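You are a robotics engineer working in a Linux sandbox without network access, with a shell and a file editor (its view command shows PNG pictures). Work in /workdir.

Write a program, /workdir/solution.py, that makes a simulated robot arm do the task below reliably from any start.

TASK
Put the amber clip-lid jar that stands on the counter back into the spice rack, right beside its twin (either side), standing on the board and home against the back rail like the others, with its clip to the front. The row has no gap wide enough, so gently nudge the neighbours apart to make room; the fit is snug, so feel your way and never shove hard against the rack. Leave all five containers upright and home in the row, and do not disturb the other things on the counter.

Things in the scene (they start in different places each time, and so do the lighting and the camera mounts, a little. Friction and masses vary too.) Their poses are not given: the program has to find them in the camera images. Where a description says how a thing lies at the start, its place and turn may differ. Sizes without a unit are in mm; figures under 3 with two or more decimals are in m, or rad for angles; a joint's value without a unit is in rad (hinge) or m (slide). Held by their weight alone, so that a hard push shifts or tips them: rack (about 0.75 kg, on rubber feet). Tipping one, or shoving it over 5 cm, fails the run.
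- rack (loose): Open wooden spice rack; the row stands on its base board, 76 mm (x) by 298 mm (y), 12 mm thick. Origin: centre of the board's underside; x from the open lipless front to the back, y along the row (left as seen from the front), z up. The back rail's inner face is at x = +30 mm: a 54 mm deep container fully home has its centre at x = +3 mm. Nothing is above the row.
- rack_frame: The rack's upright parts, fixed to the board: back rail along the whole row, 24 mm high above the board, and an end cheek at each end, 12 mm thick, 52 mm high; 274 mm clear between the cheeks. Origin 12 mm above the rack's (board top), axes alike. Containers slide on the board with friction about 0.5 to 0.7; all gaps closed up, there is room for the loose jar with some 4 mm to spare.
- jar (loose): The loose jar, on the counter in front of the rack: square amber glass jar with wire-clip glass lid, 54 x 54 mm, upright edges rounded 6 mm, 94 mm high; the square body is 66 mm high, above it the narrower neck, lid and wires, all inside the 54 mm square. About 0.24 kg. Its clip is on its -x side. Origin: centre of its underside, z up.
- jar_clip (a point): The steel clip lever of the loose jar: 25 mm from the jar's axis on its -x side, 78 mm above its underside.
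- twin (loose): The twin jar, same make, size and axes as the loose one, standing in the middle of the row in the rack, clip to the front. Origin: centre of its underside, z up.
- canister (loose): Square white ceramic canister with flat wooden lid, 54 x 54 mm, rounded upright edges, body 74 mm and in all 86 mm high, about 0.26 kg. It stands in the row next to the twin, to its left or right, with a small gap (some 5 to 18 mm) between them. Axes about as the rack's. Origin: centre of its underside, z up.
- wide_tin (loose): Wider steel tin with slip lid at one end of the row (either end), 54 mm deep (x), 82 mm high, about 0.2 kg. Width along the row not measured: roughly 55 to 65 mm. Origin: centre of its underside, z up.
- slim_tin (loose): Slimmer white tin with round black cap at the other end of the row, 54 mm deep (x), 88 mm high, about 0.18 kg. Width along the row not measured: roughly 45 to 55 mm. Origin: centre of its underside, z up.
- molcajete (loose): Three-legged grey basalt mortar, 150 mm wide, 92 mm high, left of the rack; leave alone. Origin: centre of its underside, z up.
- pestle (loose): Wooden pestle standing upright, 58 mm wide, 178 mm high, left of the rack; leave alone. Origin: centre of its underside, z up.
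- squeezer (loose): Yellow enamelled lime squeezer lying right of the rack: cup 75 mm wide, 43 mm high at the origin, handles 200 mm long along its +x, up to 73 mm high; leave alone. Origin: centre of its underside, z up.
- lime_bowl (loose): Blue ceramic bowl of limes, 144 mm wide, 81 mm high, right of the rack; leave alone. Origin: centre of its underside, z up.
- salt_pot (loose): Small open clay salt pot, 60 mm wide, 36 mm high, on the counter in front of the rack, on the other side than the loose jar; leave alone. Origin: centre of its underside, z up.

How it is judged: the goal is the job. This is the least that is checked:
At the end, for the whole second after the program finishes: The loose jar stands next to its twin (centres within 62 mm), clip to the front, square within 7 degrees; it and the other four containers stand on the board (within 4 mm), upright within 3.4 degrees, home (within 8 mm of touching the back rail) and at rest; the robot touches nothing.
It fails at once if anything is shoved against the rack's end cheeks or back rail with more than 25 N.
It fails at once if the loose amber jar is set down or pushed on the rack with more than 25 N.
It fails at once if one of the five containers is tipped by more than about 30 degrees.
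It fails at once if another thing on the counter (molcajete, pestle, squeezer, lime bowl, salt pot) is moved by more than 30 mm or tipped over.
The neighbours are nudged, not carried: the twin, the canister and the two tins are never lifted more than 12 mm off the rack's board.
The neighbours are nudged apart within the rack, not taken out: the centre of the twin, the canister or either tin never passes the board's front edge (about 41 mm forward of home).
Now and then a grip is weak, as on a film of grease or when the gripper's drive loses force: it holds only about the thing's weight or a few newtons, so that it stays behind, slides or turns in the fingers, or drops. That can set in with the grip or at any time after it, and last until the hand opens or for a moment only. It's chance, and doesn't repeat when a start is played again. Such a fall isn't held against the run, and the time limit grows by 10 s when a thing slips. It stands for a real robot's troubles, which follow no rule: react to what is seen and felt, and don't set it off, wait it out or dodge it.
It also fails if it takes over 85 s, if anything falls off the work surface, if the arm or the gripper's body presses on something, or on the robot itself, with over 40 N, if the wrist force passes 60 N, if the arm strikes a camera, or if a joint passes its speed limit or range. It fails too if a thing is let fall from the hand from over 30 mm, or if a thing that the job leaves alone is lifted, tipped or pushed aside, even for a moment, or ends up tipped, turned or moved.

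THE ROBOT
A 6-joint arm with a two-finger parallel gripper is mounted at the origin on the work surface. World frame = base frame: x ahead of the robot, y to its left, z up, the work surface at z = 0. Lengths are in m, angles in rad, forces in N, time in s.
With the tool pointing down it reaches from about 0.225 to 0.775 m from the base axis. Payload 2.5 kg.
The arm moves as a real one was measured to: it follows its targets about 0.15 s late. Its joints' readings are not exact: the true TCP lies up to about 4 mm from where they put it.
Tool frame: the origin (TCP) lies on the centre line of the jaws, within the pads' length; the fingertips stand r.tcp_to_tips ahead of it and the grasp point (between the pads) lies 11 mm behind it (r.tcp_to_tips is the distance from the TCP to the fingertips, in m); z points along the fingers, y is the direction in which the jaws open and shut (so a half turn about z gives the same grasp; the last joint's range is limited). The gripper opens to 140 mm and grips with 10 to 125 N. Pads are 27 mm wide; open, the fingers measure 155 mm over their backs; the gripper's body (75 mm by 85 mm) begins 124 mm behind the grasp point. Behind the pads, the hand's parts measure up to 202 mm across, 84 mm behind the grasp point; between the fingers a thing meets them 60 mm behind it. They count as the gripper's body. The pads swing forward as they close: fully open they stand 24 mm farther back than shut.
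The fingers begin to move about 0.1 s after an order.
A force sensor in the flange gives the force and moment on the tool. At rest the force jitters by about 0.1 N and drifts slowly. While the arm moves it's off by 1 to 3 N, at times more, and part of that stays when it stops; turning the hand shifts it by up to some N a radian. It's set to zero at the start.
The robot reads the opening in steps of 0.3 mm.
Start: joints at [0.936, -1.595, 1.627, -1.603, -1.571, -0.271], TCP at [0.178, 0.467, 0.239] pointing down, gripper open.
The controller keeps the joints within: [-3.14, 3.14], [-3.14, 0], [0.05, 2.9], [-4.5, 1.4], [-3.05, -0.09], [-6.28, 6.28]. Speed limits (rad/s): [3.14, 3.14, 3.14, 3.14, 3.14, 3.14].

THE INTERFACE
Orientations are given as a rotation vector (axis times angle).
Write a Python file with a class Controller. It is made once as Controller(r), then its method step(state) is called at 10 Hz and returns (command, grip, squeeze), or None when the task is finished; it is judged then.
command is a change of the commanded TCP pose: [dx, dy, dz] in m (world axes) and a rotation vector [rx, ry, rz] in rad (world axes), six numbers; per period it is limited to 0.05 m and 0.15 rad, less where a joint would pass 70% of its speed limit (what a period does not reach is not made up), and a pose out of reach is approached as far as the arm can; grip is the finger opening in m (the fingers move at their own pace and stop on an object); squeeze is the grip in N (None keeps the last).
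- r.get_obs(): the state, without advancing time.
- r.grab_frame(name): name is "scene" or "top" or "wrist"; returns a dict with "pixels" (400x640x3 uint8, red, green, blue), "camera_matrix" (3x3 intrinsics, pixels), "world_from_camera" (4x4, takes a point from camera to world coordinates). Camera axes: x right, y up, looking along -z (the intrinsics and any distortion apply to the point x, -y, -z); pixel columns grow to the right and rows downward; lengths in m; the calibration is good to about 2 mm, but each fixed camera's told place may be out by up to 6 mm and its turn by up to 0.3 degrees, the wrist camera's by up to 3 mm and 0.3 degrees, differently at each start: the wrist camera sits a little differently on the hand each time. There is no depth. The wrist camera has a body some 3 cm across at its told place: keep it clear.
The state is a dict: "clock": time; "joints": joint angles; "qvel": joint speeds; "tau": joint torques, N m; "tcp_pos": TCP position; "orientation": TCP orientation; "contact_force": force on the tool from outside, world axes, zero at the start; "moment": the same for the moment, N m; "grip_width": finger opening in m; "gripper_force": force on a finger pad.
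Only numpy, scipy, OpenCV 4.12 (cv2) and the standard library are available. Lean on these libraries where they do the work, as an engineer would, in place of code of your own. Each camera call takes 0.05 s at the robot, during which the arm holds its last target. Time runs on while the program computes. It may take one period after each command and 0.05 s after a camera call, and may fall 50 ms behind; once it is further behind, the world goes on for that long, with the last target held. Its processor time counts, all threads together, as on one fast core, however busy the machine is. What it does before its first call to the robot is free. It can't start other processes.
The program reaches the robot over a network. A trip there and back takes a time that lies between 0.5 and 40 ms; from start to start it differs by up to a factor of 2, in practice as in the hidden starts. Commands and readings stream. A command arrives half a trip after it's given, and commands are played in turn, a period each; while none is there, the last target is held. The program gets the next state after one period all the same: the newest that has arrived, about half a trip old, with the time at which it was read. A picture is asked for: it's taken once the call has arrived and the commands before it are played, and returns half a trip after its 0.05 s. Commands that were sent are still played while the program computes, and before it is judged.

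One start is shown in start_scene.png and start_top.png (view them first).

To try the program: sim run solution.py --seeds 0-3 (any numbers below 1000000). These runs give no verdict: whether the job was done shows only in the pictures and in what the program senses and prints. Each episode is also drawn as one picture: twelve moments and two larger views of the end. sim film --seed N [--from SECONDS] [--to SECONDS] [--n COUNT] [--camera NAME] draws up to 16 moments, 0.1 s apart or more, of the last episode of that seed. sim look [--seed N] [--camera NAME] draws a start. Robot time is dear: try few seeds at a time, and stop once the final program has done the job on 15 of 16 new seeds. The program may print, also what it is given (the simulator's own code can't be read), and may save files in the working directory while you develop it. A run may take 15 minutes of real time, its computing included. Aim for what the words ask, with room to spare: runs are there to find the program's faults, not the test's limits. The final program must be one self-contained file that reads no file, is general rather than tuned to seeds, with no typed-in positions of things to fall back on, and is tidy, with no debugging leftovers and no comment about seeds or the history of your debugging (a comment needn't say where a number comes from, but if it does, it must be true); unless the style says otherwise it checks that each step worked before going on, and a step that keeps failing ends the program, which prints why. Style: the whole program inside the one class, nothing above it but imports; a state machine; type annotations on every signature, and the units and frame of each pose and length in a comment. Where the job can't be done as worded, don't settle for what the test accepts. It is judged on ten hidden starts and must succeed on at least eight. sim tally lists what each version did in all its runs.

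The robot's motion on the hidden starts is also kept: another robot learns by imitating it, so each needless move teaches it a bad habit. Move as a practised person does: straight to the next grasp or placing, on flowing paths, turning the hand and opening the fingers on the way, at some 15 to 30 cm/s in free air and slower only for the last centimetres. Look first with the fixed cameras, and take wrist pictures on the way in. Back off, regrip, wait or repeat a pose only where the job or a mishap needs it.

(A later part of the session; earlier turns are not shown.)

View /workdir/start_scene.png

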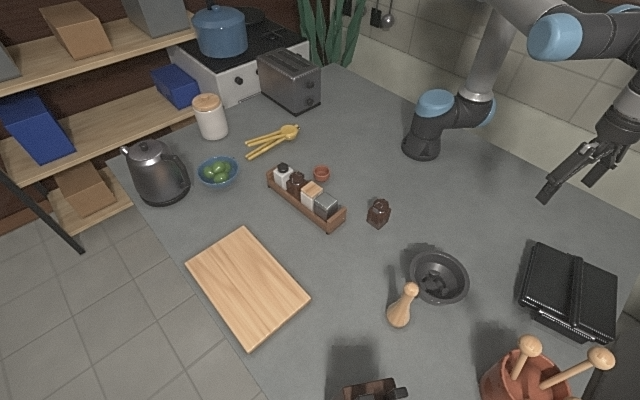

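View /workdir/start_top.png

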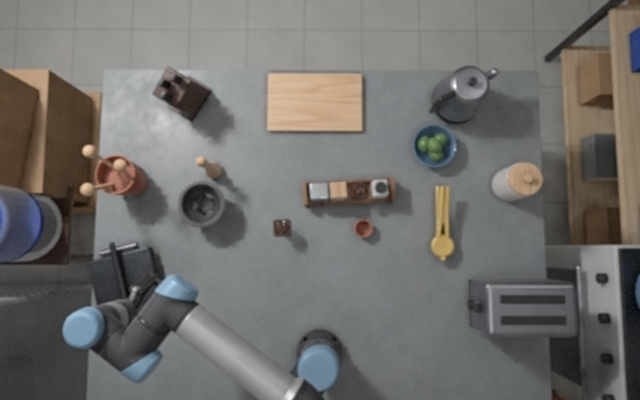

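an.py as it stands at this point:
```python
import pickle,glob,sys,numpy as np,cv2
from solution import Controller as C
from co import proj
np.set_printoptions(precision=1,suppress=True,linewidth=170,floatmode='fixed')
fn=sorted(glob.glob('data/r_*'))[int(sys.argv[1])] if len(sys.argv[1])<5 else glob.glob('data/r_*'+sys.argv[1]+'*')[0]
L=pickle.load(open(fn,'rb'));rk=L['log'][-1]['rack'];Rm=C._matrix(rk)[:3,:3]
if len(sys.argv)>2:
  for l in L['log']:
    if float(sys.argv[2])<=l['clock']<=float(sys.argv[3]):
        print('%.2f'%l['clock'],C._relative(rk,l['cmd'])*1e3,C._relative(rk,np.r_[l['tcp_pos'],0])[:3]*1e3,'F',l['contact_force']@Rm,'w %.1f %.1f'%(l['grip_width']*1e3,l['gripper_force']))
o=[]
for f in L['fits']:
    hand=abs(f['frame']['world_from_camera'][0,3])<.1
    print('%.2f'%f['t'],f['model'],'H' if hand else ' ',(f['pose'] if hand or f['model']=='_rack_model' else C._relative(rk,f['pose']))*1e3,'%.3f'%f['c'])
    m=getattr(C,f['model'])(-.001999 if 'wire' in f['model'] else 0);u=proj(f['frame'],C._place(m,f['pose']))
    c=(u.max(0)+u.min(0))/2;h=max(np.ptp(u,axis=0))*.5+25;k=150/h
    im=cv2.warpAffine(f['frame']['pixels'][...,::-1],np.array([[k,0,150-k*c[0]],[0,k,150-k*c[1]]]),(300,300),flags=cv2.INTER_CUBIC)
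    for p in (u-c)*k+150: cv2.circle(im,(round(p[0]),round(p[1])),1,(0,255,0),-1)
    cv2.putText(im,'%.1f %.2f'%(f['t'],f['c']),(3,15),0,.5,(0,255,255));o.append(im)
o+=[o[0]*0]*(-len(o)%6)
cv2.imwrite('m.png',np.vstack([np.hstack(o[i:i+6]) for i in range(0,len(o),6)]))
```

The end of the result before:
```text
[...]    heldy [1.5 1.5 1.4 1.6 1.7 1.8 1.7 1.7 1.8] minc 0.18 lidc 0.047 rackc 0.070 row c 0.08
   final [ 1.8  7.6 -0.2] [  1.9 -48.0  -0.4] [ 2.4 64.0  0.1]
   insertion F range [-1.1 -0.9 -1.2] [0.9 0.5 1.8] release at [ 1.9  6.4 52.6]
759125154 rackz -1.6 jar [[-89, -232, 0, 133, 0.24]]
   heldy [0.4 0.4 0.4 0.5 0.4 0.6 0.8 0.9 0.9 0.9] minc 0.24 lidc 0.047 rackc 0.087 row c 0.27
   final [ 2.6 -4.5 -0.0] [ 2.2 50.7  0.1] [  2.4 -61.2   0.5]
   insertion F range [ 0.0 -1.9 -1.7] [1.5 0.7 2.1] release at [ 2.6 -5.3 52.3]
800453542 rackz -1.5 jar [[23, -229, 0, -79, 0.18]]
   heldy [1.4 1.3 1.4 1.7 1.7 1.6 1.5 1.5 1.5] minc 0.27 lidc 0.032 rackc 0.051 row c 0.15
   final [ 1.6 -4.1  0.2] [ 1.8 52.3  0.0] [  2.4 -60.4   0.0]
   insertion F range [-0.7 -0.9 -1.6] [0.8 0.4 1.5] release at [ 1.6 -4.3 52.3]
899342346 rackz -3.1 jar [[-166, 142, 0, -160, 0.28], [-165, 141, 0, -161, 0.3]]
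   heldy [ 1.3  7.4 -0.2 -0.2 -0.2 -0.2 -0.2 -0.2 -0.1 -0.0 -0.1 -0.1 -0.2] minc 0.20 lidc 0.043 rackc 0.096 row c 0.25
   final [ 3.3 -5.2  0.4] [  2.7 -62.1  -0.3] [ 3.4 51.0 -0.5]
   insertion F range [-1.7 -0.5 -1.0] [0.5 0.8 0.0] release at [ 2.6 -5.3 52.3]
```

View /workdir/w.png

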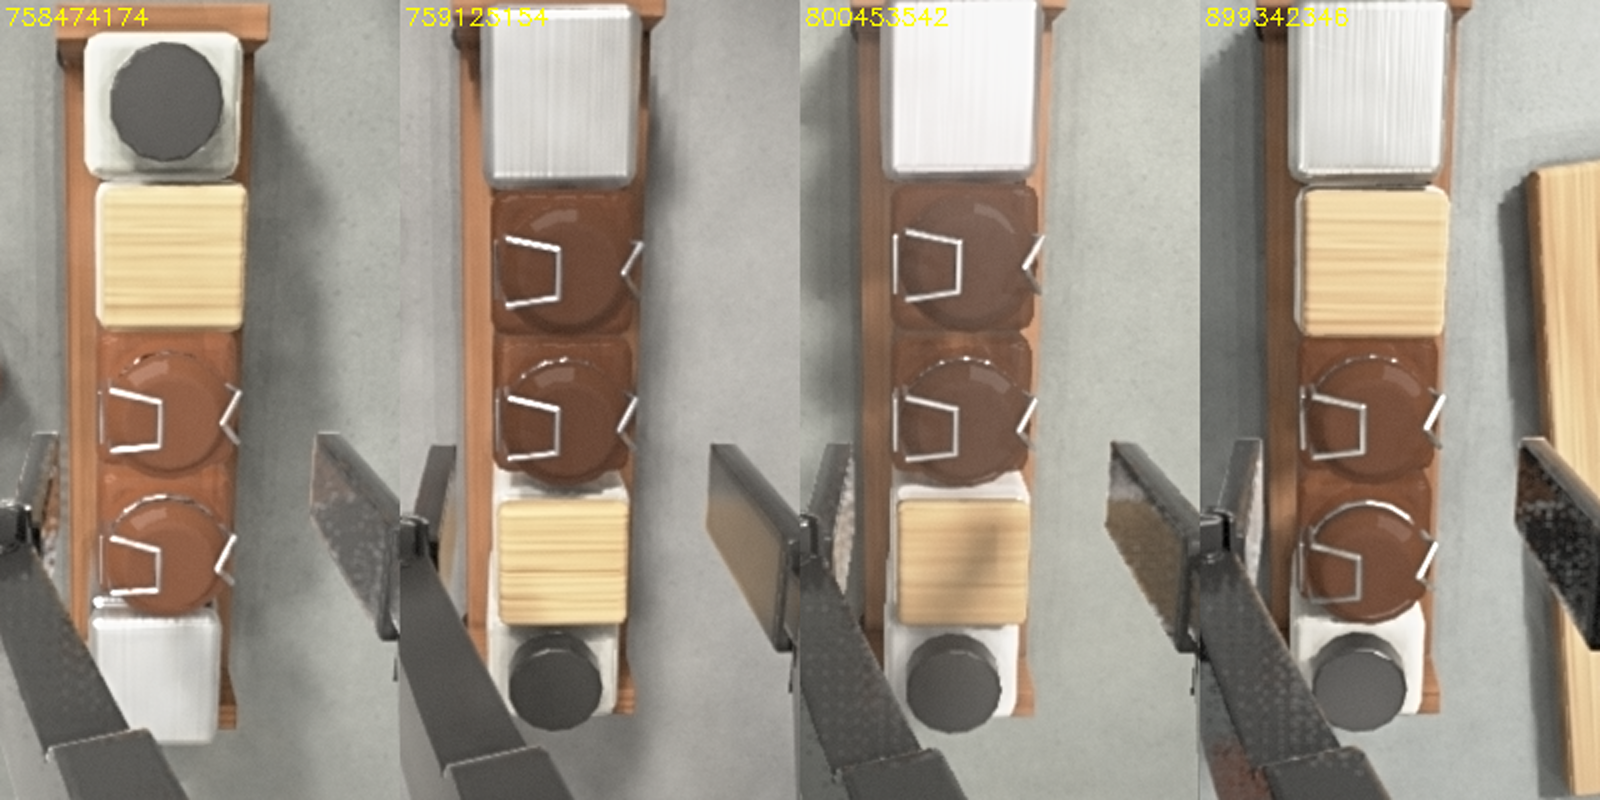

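```bash
cd /workdir; python3 an.py 800453542 4.2 15.2 | awk 'NR%2==0 || !/F/' | head -75; python3 an.py 899342346 15 20.2 | grep F;  python3 an.py 758474174 21.5 25.4
```

View /workdir/m.png

```text
4.32 [ 2.0 36.9 51.5  0.0] [ 1.1 37.0 51.7] F [0.5 1.7 2.0] w 53.5 20.6
4.52 [ 2.0 40.4 51.5  0.0] [ 1.5 37.1 51.7] F [-5.3  0.2  3.3] w 53.5 20.9
4.72 [ 2.0 43.1 51.5  0.0] [ 1.5 39.2 51.4] F [-4.5 -1.3  2.1] w 53.5 21.1
4.92 [ 2.0 44.5 51.5  0.0] [ 1.5 42.4 51.3] F [-3.6 -2.0  1.3] w 53.5 21.1
5.12 [ 2.0 45.9 51.5  0.0] [ 1.5 44.0 51.3] F [-3.9 -2.6  1.6] w 53.5 21.1
5.32 [ 2.0 47.3 51.5  0.0] [ 1.6 45.4 51.3] F [-3.9 -2.2  1.2] w 53.5 21.1
5.52 [ 2.0 48.7 51.5  0.0] [ 1.6 46.8 51.4] F [-4.4 -2.4  1.3] w 53.5 21.1
5.72 [ 2.0 50.1 51.5  0.0] [ 1.6 48.2 51.4] F [-4.0 -2.3  1.6] w 53.5 21.1
5.92 [ 2.0 51.5 51.5  0.0] [ 1.6 49.6 51.3] F [-4.1 -2.8  0.9] w 53.5 21.1
6.12 [ 2.0 52.9 51.5  0.0] [ 1.6 51.0 51.3] F [-4.0 -2.7  1.2] w 53.5 21.1
6.32 [ 2.0 54.3 51.5  0.0] [ 1.6 52.4 51.3] F [-4.1 -1.9  1.3] w 53.5 21.0
6.52 [ 2.0 55.7 51.5  0.0] [ 1.6 53.8 51.3] F [-3.3 -2.2  0.5] w 53.5 21.0
6.72 [ 2.0 57.1 51.5  0.0] [ 1.6 55.2 51.3] F [-3.6 -2.6  0.8] w 53.5 21.0
6.92 [ 2.0 58.5 51.5  0.0] [ 1.6 56.6 51.3] F [-3.6 -2.2  1.1] w 53.5 21.0
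7.12 [ 2.0 59.9 51.5  0.0] [ 1.6 58.0 51.3] F [-3.0 -2.0  0.9] w 53.5 21.0
7.32 [ 2.0 61.3 51.5  0.0] [ 1.6 59.4 51.3] F [-3.6 -3.0  1.2] w 53.5 21.1
7.52 [ 2.0 61.3 51.5  0.0] [ 1.6 60.7 51.3] F [-3.6 -2.5  0.6] w 53.5 21.1
7.77 [ 2.0 58.7 51.5  0.0] [ 2.0 61.1 51.5] F [-0.5 -0.0  0.8] w 72.0 0.0
7.97 [ 2.0 54.2 51.5  0.0] [ 2.0 59.1 51.5] F [-1.0  0.0  0.2] w 72.0 0.0
8.17 [ 2.0 53.4 51.5  0.0] [ 2.0 55.1 51.6] F [-0.3  0.4  1.0] w 72.0 0.0
8.37 [ 2.0 53.4 51.5  0.0] [ 2.0 53.5 51.6] F [-0.4  0.7  0.7] w 72.0 0.0
8.57 [ 2.0 53.4 51.5  0.0] [ 1.7 53.5 51.6] F [-4.9 -0.2  4.9] w 53.5 20.7
8.77 [ 2.0 54.8 51.5  0.0] [ 1.6 53.5 51.6] F [-4.9 -1.1  5.5] w 53.5 20.7
8.97 [ 2.0 53.5 51.5  0.0] [ 1.7 53.8 51.6] F [-6.6 -8.2  7.8] w 53.5 20.9
9.17 [ 2.0 53.5 51.5  0.0] [ 1.7 53.5 51.7] F [-5.3 -3.1  5.9] w 53.5 20.8
9.42 [ 2.0 47.3 51.5  0.0] [ 2.0 53.3 51.6] F [-0.4  0.7  0.6] w 72.0 0.0
9.62 [ 2.0 25.6 51.5  0.0] [ 2.0 48.1 51.5] F [-1.5  0.8  0.1] w 72.0 0.0
9.82 [ 2.0 -2.3 51.5  0.0] [ 2.1 29.6 51.6] F [0.5 0.3 1.1] w 72.0 0.0
10.02 [  2.0 -24.0  51.5   0.0] [ 2.1  3.1 51.5] F [ 0.4  1.1 -0.1] w 72.0 0.0
10.22 [  2.0 -30.2  51.5   0.0] [  2.1 -19.5  51.6] F [-0.6 -0.6  0.9] w 72.0 0.0
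10.42 [  2.0 -30.2  51.5   0.0] [  2.0 -28.8  51.6] F [-0.6  0.3  0.1] w 72.0 0.0
10.62 [  2.0 -30.2  51.5   0.0] [  1.6 -30.1  51.6] F [-3.3  0.8  4.7] w 53.5 20.7
10.82 [  2.0 -35.2  51.5   0.0] [  1.7 -30.1  51.6] F [-3.5  0.5  2.3] w 53.5 20.8
11.02 [  2.0 -45.2  51.5   0.0] [  1.7 -33.7  51.4] F [-3.4  2.8  1.2] w 53.5 21.0
11.22 [  2.0 -52.5  51.5   0.0] [  1.6 -43.0  51.4] F [-4.1  2.5  2.6] w 53.5 21.0
11.42 [  2.0 -54.4  51.5   0.0] [  1.6 -50.8  51.4] F [-3.1  2.3  1.9] w 53.5 21.1
11.62 [  2.0 -55.8  51.5   0.0] [  1.6 -53.7  51.4] F [-3.4  2.6  1.9] w 53.5 21.1
11.82 [  2.0 -57.2  51.5   0.0] [  1.6 -55.2  51.5] F [-3.3  2.8  2.0] w 53.5 21.1
12.02 [  2.0 -58.6  51.5   0.0] [  1.6 -56.6  51.4] F [-4.0  2.5  2.4] w 53.5 21.1
12.22 [  2.0 -60.0  51.5   0.0] [  1.6 -57.9  51.4] F [-4.2  2.1  2.9] w 53.5 21.1
12.42 [  2.0 -61.4  51.5   0.0] [  1.6 -59.4  51.5] F [-3.9  2.4  2.6] w 53.5 21.1
12.62 [  2.0 -62.8  51.5   0.0] [  1.6 -60.7  51.4] F [-4.1  2.8  2.7] w 53.5 21.1
12.82 [  2.0 -64.2  51.5   0.0] [  1.6 -62.2  51.5] F [-3.6  3.0  2.2] w 53.5 21.1
13.02 [  2.0 -63.0  51.5   0.0] [  1.6 -63.3  51.5] F [-3.6  5.9  2.5] w 53.5 21.1
13.22 [  2.0 -63.0  51.5   0.0] [  1.6 -63.1  51.4] F [-3.8  2.1  2.7] w 53.5 21.1
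13.47 [  2.0 -61.3  51.5   0.0] [  2.0 -63.0  51.5] F [-0.4 -0.1  0.2] w 72.0 0.0
13.67 [  2.0 -58.3  51.5   0.0] [  2.0 -61.5  51.6] F [-0.8  0.3  0.0] w 72.0 0.0
13.87 [  2.0 -57.8  51.5   0.0] [  2.0 -58.9  51.5] F [-0.8 -0.2  0.2] w 72.0 0.0
14.07 [  2.0 -57.8  51.5   0.0] [  2.0 -57.9  51.6] F [-0.5 -0.2 -0.1] w 72.0 0.0
14.27 [  2.0 -57.8  51.5   0.0] [  1.7 -57.8  51.6] F [-5.0 -0.8  4.4] w 53.5 20.6
14.47 [  2.0 -59.2  51.5   0.0] [  1.8 -57.9  51.6] F [-4.8 -0.5  4.0] w 53.5 20.6
14.67 [  2.0 -60.6  51.5   0.0] [  1.8 -58.5  51.6] F [-4.4  2.7  4.7] w 53.5 20.6
14.87 [  2.0 -58.7  51.5   0.0] [  1.7 -59.0  51.6] F [-3.7  6.2  3.8] w 53.5 20.5
15.07 [  2.0 -58.7  53.4   0.0] [  2.0 -58.9  51.6] F [-0.5 -0.1  0.2] w 71.7 0.0
0.00 _rack_model   [ 568.1   92.0    0.0 -176.1] 0.014
2.42 _rack_model   [ 574.2   84.9   -1.5 -184.7] 0.051
2.52 _wire_model   [-2.2 36.9 12.0 48.1] 0.148
2.52 _lid_model   [ -0.0 -30.2  12.0   8.9] 0.032
7.62 _wire_model   [ 1.3 53.4 12.0  0.9] 0.295
9.27 _wire_model   [ 1.4 53.1 12.0 -6.9] 0.293
13.32 _lid_model   [  1.5 -57.8  12.0  -0.7] 0.066
15.07 _lid_model   [  1.7 -58.7  12.0  -4.7] 0.062
16.57 _blob_model   [  22.8 -231.3    0.0    0.0] 0.137
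16.68 _wire_model   [   22.9  -228.9     0.0 -1380.5] 0.182
19.27 _wire_model H [ -0.4   1.4 -39.5   0.0] 0.273
19.82 _wire_model H [ -0.4   1.3 -39.5   0.0] 0.272
20.27 _wire_model H [ -0.4   1.4 -39.5   0.0] 0.277
20.63 _wire_model H [ -0.4   1.7 -39.5   0.0] 0.294
20.78 _wire_model H [ -0.4   1.7 -39.5   0.0] 0.301
21.23 _wire_model H [ -0.3   1.6 -39.5   0.0] 0.297
21.68 _wire_model H [ -0.3   1.5 -39.5   0.0] 0.292
22.14 _wire_model H [ -0.3   1.5 -39.5   0.0] 0.289
22.39 _wire_model H [ -0.3   1.5 -39.5   0.0] 0.289
26.74 _wire_model   [ 1.6 -4.1 12.0  2.9] 0.310
26.74 _wire_model   [ 1.8 52.3 12.0  0.2] 0.311
15.07 [ -165.7   142.2    39.5 -2796.0] [-165.8  142.1   41.0] F [ 1.3  0.8 -0.1] w 68.1 0.0
15.17 [ -165.7   142.2    39.5 -2796.0] [-165.8  142.1   39.9] F [0.8 1.4 0.1] w 68.1 0.0
15.27 [ -165.7   142.2    39.5 -2796.0] [-165.5  142.3   40.0] F [1.4 1.7 1.8] w 52.8 42.5
15.37 [ -165.7   142.2    39.5 -2796.0] [-165.5  142.3   39.9] F [0.6 0.9 4.6] w 52.8 42.5
15.47 [ -165.7   142.2    40.6 -2796.0] [-165.5  142.3   39.9] F [0.6 1.3 3.9] w 52.8 42.5
15.62 [ -165.7   142.2    43.8 -2796.0] [-165.7  142.2   39.7] F [ 1.1  1.3 -0.4] w 53.8 5.1
15.72 [ -165.7   142.2    49.0 -2796.0] [-165.7  142.1   40.5] F [ 1.5  0.7 -0.8] w 53.8 4.9
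15.82 [ -165.7   142.2    54.3 -2796.0] [-165.8  142.1   43.1] F [ 0.9  1.1 -1.0] w 53.8 4.6
15.92 [ -165.7   142.2    57.5 -2796.0] [-165.8  142.1   47.3] F [ 0.7  1.4 -0.6] w 53.8 4.1
16.02 [ -165.7   142.2    57.5 -2796.0] [-165.7  142.2   52.1] F [ 1.4  1.5 -0.9] w 53.8 3.6
16.17 [ -165.7   142.2    57.5 -2796.0] [-165.7  142.2   56.6] F [ 1.0  1.7 -0.1] w 53.8 4.9
16.27 [ -165.7   142.2    57.5 -2796.0] [-165.7  142.2   57.3] F [1.5 1.2 0.0] w 53.8 4.9
16.37 [ -165.7   142.2    57.5 -2796.0] [-165.7  142.2   57.4] F [ 1.5  1.7 -0.3] w 53.8 4.9
16.47 [ -165.7   142.2    57.5 -2796.0] [-165.7  142.1   57.5] F [ 1.6  1.1 -0.0] w 53.8 4.9
16.57 [ -165.7   142.2    56.8 -2796.0] [-165.7  142.2   57.5] F [1.6 1.3 0.1] w 53.8 4.9
16.67 [ -165.7   142.2    56.1 -2796.0] [-165.7  142.2   57.4] F [1.1 1.4 0.8] w 53.8 5.0
16.77 [ -165.7   142.2    55.4 -2796.0] [-165.7  142.2   57.0] F [1.4 1.5 1.1] w 53.8 5.1
16.87 [ -165.7   142.2    54.7 -2796.0] [-165.7  142.1   56.4] F [1.4 1.1 1.4] w 53.8 5.2
16.97 [ -165.7   142.2    54.0 -2796.0] [-165.7  142.2   55.7] F [0.7 1.3 1.3] w 53.8 5.2
17.07 [ -165.7   142.2    53.3 -2796.0] [-165.7  142.2   55.0] F [1.0 0.9 0.8] w 53.8 5.3
17.17 [ -165.7   142.2    52.6 -2796.0] [-165.7  142.2   54.3] F [0.7 1.2 0.7] w 53.8 5.4
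17.27 [ -165.7   142.2    51.9 -2796.0] [-165.7  142.2   53.6] F [0.9 1.0 0.4] w 53.8 5.5
17.37 [ -165.7   142.2    51.2 -2796.0] [-165.7  142.2   52.9] F [0.6 1.2 0.4] w 53.8 5.6
17.47 [ -165.7   142.2    50.5 -2796.0] [-165.7  142.2   52.2] F [0.3 0.9 1.0] w 53.8 5.1
17.57 [ -165.7   142.2    49.8 -2796.0] [-165.7  142.1   51.5] F [1.0 1.4 0.8] w 53.8 4.9
17.67 [ -165.7   142.2    49.1 -2796.0] [-165.7  142.1   50.8] F [0.7 0.8 0.9] w 53.8 4.9
17.77 [ -165.7   142.2    48.4 -2796.0] [-165.7  142.1   50.1] F [0.5 0.8 0.9] w 53.8 4.9
17.87 [ -165.7   142.2    47.7 -2796.0] [-165.7  142.2   49.4] F [0.3 0.9 1.0] w 53.8 4.9
17.97 [ -165.7   142.2    47.0 -2796.0] [-165.8  142.2   48.7] F [0.8 1.1 1.7] w 53.8 4.9
18.07 [ -165.7   142.2    46.3 -2796.0] [-165.7  142.1   48.0] F [0.4 1.0 0.9] w 53.8 4.9
18.17 [ -165.7   142.2    45.6 -2796.0] [-165.7  142.2   47.3] F [0.9 1.2 1.0] w 53.8 4.9
18.27 [ -165.7   142.2    44.9 -2796.0] [-165.7  142.1   46.6] F [0.6 1.2 0.6] w 53.8 4.9
18.37 [ -165.7   142.2    44.2 -2796.0] [-165.8  142.2   45.8] F [0.5 1.4 0.8] w 53.8 4.9
18.47 [ -165.7   142.2    43.5 -2796.0] [-165.7  142.1   45.2] F [0.4 1.3 1.3] w 53.8 4.9
18.57 [ -165.7   142.2    42.8 -2796.0] [-165.8  142.1   44.4] F [0.2 0.7 1.4] w 53.8 4.9
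18.67 [ -165.7   142.2    42.1 -2796.0] [-165.7  142.1   43.8] F [0.8 0.9 0.9] w 53.8 4.9
18.77 [ -165.7   142.2    41.4 -2796.0] [-165.7  142.1   43.1] F [0.7 1.2 1.1] w 53.8 4.9
18.87 [ -165.7   142.2    40.7 -2796.0] [-165.8  142.2   42.4] F [0.7 1.2 1.3] w 53.8 4.9
18.97 [ -165.7   142.2    40.0 -2796.0] [-165.7  142.1   41.7] F [1.0 1.4 1.6] w 53.8 4.9
19.07 [ -165.7   142.2    39.3 -2796.0] [-165.8  142.1   41.0] F [0.9 0.9 0.8] w 53.8 4.9
19.17 [ -165.7   142.2    38.6 -2796.0] [-165.7  142.1   40.3] F [0.6 1.7 0.8] w 53.8 4.9
19.27 [ -165.7   142.2    37.9 -2796.0] [-165.7  142.1   39.6] F [1.0 1.2 0.8] w 53.8 4.9
19.37 [ -165.7   142.2    37.2 -2796.0] [-165.7  142.1   38.9] F [0.8 1.8 1.4] w 53.8 4.9
19.47 [ -165.7   142.2    36.5 -2796.0] [-165.7  142.1   38.2] F [1.2 1.7 1.4] w 53.8 4.9
19.57 [ -165.7   142.2    36.5 -2796.0] [-165.7  142.2   37.5] F [0.6 1.4 1.3] w 53.8 4.9
19.67 [ -165.7   142.2    36.5 -2796.0] [-165.7  142.1   36.8] F [1.1 1.3 1.2] w 53.8 4.9
19.77 [ -165.7   142.2    36.5 -2796.0] [-165.7  142.1   36.6] F [1.5 1.4 0.5] w 67.7 0.0
19.87 [ -165.7   142.2    38.4 -2796.0] [-165.7  142.1   36.5] F [1.2 1.8 0.7] w 68.1 0.0
19.97 [ -165.7   142.2    44.0 -2796.0] [-165.8  142.1   36.7] F [1.2 1.8 0.7] w 68.1 0.0
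20.07 [ -165.7   142.2    55.3 -2796.0] [-165.8  142.1   38.3] F [1.4 2.1 0.1] w 68.1 0.0
20.17 [ -165.7   142.2    70.3 -2796.0] [-165.9  142.1   42.9] F [ 1.4  1.5 -0.1] w 68.1 0.0
21.59 [-75.3 -15.4  85.5   0.0] [-81.8 -58.8  85.3] F [-0.4  0.3 -0.9] w 52.5 41.5
21.74 [-73.3  -2.3  85.5   0.0] [-78.5 -36.0  85.3] F [-0.4 -0.1 -1.6] w 52.5 41.5
21.84 [-72.3   4.2  85.5   0.0] [-76.3 -21.7  85.4] F [-0.2 -0.5 -0.0] w 52.5 41.5
22.00 [-72.0   6.4  85.5   0.0] [-73.9  -4.8  85.3] F [ 0.1  0.4 -3.1] w 52.5 41.5
22.10 [-67.0   6.4  85.5   0.0] [-73.0   1.3  85.4] F [-0.3 -0.5 -1.8] w 52.5 41.5
22.25 [-62.0   6.4  85.5   0.0] [-71.8   5.6  85.3] F [-1.5  0.0 -2.7] w 52.5 41.5
22.35 [-57.0   6.4  85.5   0.0] [-68.5   6.2  85.3] F [-0.3  0.2 -2.2] w 52.5 41.5
22.45 [-52.0   6.4  85.5   0.0] [-63.9   6.3  85.4] F [-0.2 -0.2 -2.7] w 52.5 41.5
22.55 [-49.5   6.4  85.5   0.0] [-59.1   6.4  85.3] F [-0.0  0.1 -2.2] w 52.5 41.5
22.65 [-47.0   6.4  85.5   0.0] [-54.4   6.4  85.3] F [ 0.0  0.5 -3.4] w 52.5 41.5
22.75 [-44.5   6.4  85.5   0.0] [-51.0   6.4  85.4] F [ 0.4 -0.3 -3.3] w 52.5 41.5
22.85 [-42.0   6.4  85.5   0.0] [-48.3   6.4  85.3] F [ 0.5 -0.5 -2.0] w 52.5 41.5
22.95 [-39.5   6.4  85.5   0.0] [-45.7   6.4  85.3] F [ 0.5 -0.4 -2.2] w 52.5 41.5
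23.05 [-37.0   6.4  85.5   0.0] [-43.2   6.4  85.3] F [-0.2  0.3 -1.8] w 52.5 41.5
23.15 [-32.0   6.4  85.5   0.0] [-40.7   6.4  85.3] F [ 0.5 -0.2 -2.6] w 52.5 41.5
23.25 [-27.0   6.4  85.5   0.0] [-37.9   6.4  85.3] F [-1.1  0.0 -2.1] w 52.5 41.5
23.35 [-22.0   6.4  85.5   0.0] [-33.8   6.4  85.3] F [ 0.2  0.2 -2.7] w 52.5 41.5
23.45 [-19.5   6.4  77.5   0.0] [-29.0   6.4  85.3] F [ 0.0  0.3 -2.8] w 52.5 41.5
23.55 [-17.0   6.4  69.5   0.0] [-24.2   6.4  84.5] F [-0.1 -0.8 -0.4] w 52.5 41.5
23.65 [-14.5   6.4  61.5   0.0] [-20.8   6.4  79.4] F [ 0.2 -0.2 -2.0] w 52.5 41.5
23.75 [-9.5  6.4 54.5  0.0] [-18.1   6.4  72.1] F [ 0.2 -0.7 -2.5] w 52.5 41.5
23.85 [-4.5  6.4 54.5  0.0] [-15.3   6.4  64.4] F [-0.9  0.6 -1.8] w 52.5 41.5
23.95 [-0.0  6.4 54.5  0.0] [-11.4   6.4  57.8] F [ 0.9 -0.5 -3.0] w 52.5 41.5
24.05 [ 0.7  6.4 54.5  0.0] [-6.7  6.4 55.2] F [-0.4 -0.2 -3.3] w 52.5 41.5
24.15 [ 1.4  6.4 54.5  0.0] [-2.4  6.4 54.6] F [ 0.0  0.0 -2.7] w 52.5 41.5
24.25 [ 2.1  6.4 54.5  0.0] [-0.3  6.4 54.3] F [-0.1 -0.5 -2.6] w 52.5 41.5
24.35 [ 2.8  6.4 54.5  0.0] [ 0.8  6.4 54.3] F [-0.2 -0.7 -3.1] w 52.5 41.5
24.45 [ 3.5  6.4 54.5  0.0] [ 1.6  6.4 54.3] F [-0.5 -0.4 -2.0] w 52.5 41.5
24.55 [ 4.2  6.4 54.5  0.0] [ 2.0  6.4 54.2] F [-3.4 -0.2 -2.0] w 52.5 41.5
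24.65 [ 2.0  6.4 54.5  0.0] [ 2.3  6.4 53.9] F [-7.1 -0.5 -1.2] w 52.5 41.7
24.75 [ 2.0  6.4 53.8  0.0] [ 2.3  6.5 53.8] F [-6.9 -0.5 -2.0] w 52.5 41.7
24.85 [ 2.0  6.4 53.1  0.0] [ 2.0  6.5 54.0] F [-1.6 -0.3 -2.4] w 52.5 41.6
24.95 [ 2.0  6.4 52.4  0.0] [ 1.9  6.4 53.8] F [-0.1  0.2 -2.2] w 52.5 41.6
25.05 [ 2.0  6.4 51.7  0.0] [ 1.8  6.4 53.1] F [-0.6 -0.2 -2.3] w 52.5 41.6
25.15 [ 2.0  6.4 52.8  0.0] [ 1.8  6.4 52.5] F [-1.0  0.2  2.1] w 52.5 42.1
25.25 [ 2.0  6.4 52.8  0.0] [ 1.9  6.4 52.4] F [-2.5 -0.2  5.7] w 52.5 42.4
25.35 [ 2.0  6.4 52.8  0.0] [ 1.9  6.4 52.6] F [-0.1 -0.3 -1.0] w 52.5 41.7
0.00 _rack_model   [ 553.9   82.4    0.0 -182.0] 0.020
2.42 _rack_model   [ 559.1   73.6   13.0 -196.6] 0.070
3.07 _rack_model   [ 560.1   73.1    0.9 -189.6] 0.080
3.17 _wire_model   [ -0.5 -29.4  12.0 -18.8] 0.285
3.17 _lid_model   [ 0.5 31.9 12.0 20.6] 0.047
8.47 _lid_model   [ 1.5 59.8 12.0  3.7] 0.057
10.72 _lid_model   [ 1.5 64.2 12.0 -0.8] 0.059
14.78 _wire_model   [  1.2 -48.4  12.0 -11.3] 0.309
16.27 _blob_model   [  29.5 -204.9    0.0    0.0] 0.204
16.38 _wire_model   [   30.1  -208.4     0.0 -1426.7] 0.233
18.98 _wire_model H [ -1.1   1.5 -39.5   0.0] 0.240
19.52 _wire_model H [ -1.1   1.5 -39.5   0.0] 0.242
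19.98 _wire_model H [ -1.0   1.4 -39.5   0.0] 0.224
20.43 _wire_model H [ -0.9   1.6 -39.5   0.0] 0.178
20.88 _wire_model H [ -1.0   1.7 -39.5   0.0] 0.260
21.34 _wire_model H [ -0.8   1.8 -39.5   0.0] 0.277
21.59 _wire_model H [ -0.8   1.7 -39.5   0.0] 0.277
21.84 _wire_model H [ -0.8   1.7 -39.5   0.0] 0.277
22.10 _wire_model H [ -0.8   1.8 -39.5   0.0] 0.280
26.45 _wire_model   [ 1.8  7.6 12.0 -3.7] 0.309
26.45 _wire_model   [  1.9 -48.0  12.0  -7.8] 0.301
26.45 _lid_model   [ 2.4 64.0 12.0  0.9] 0.052
```

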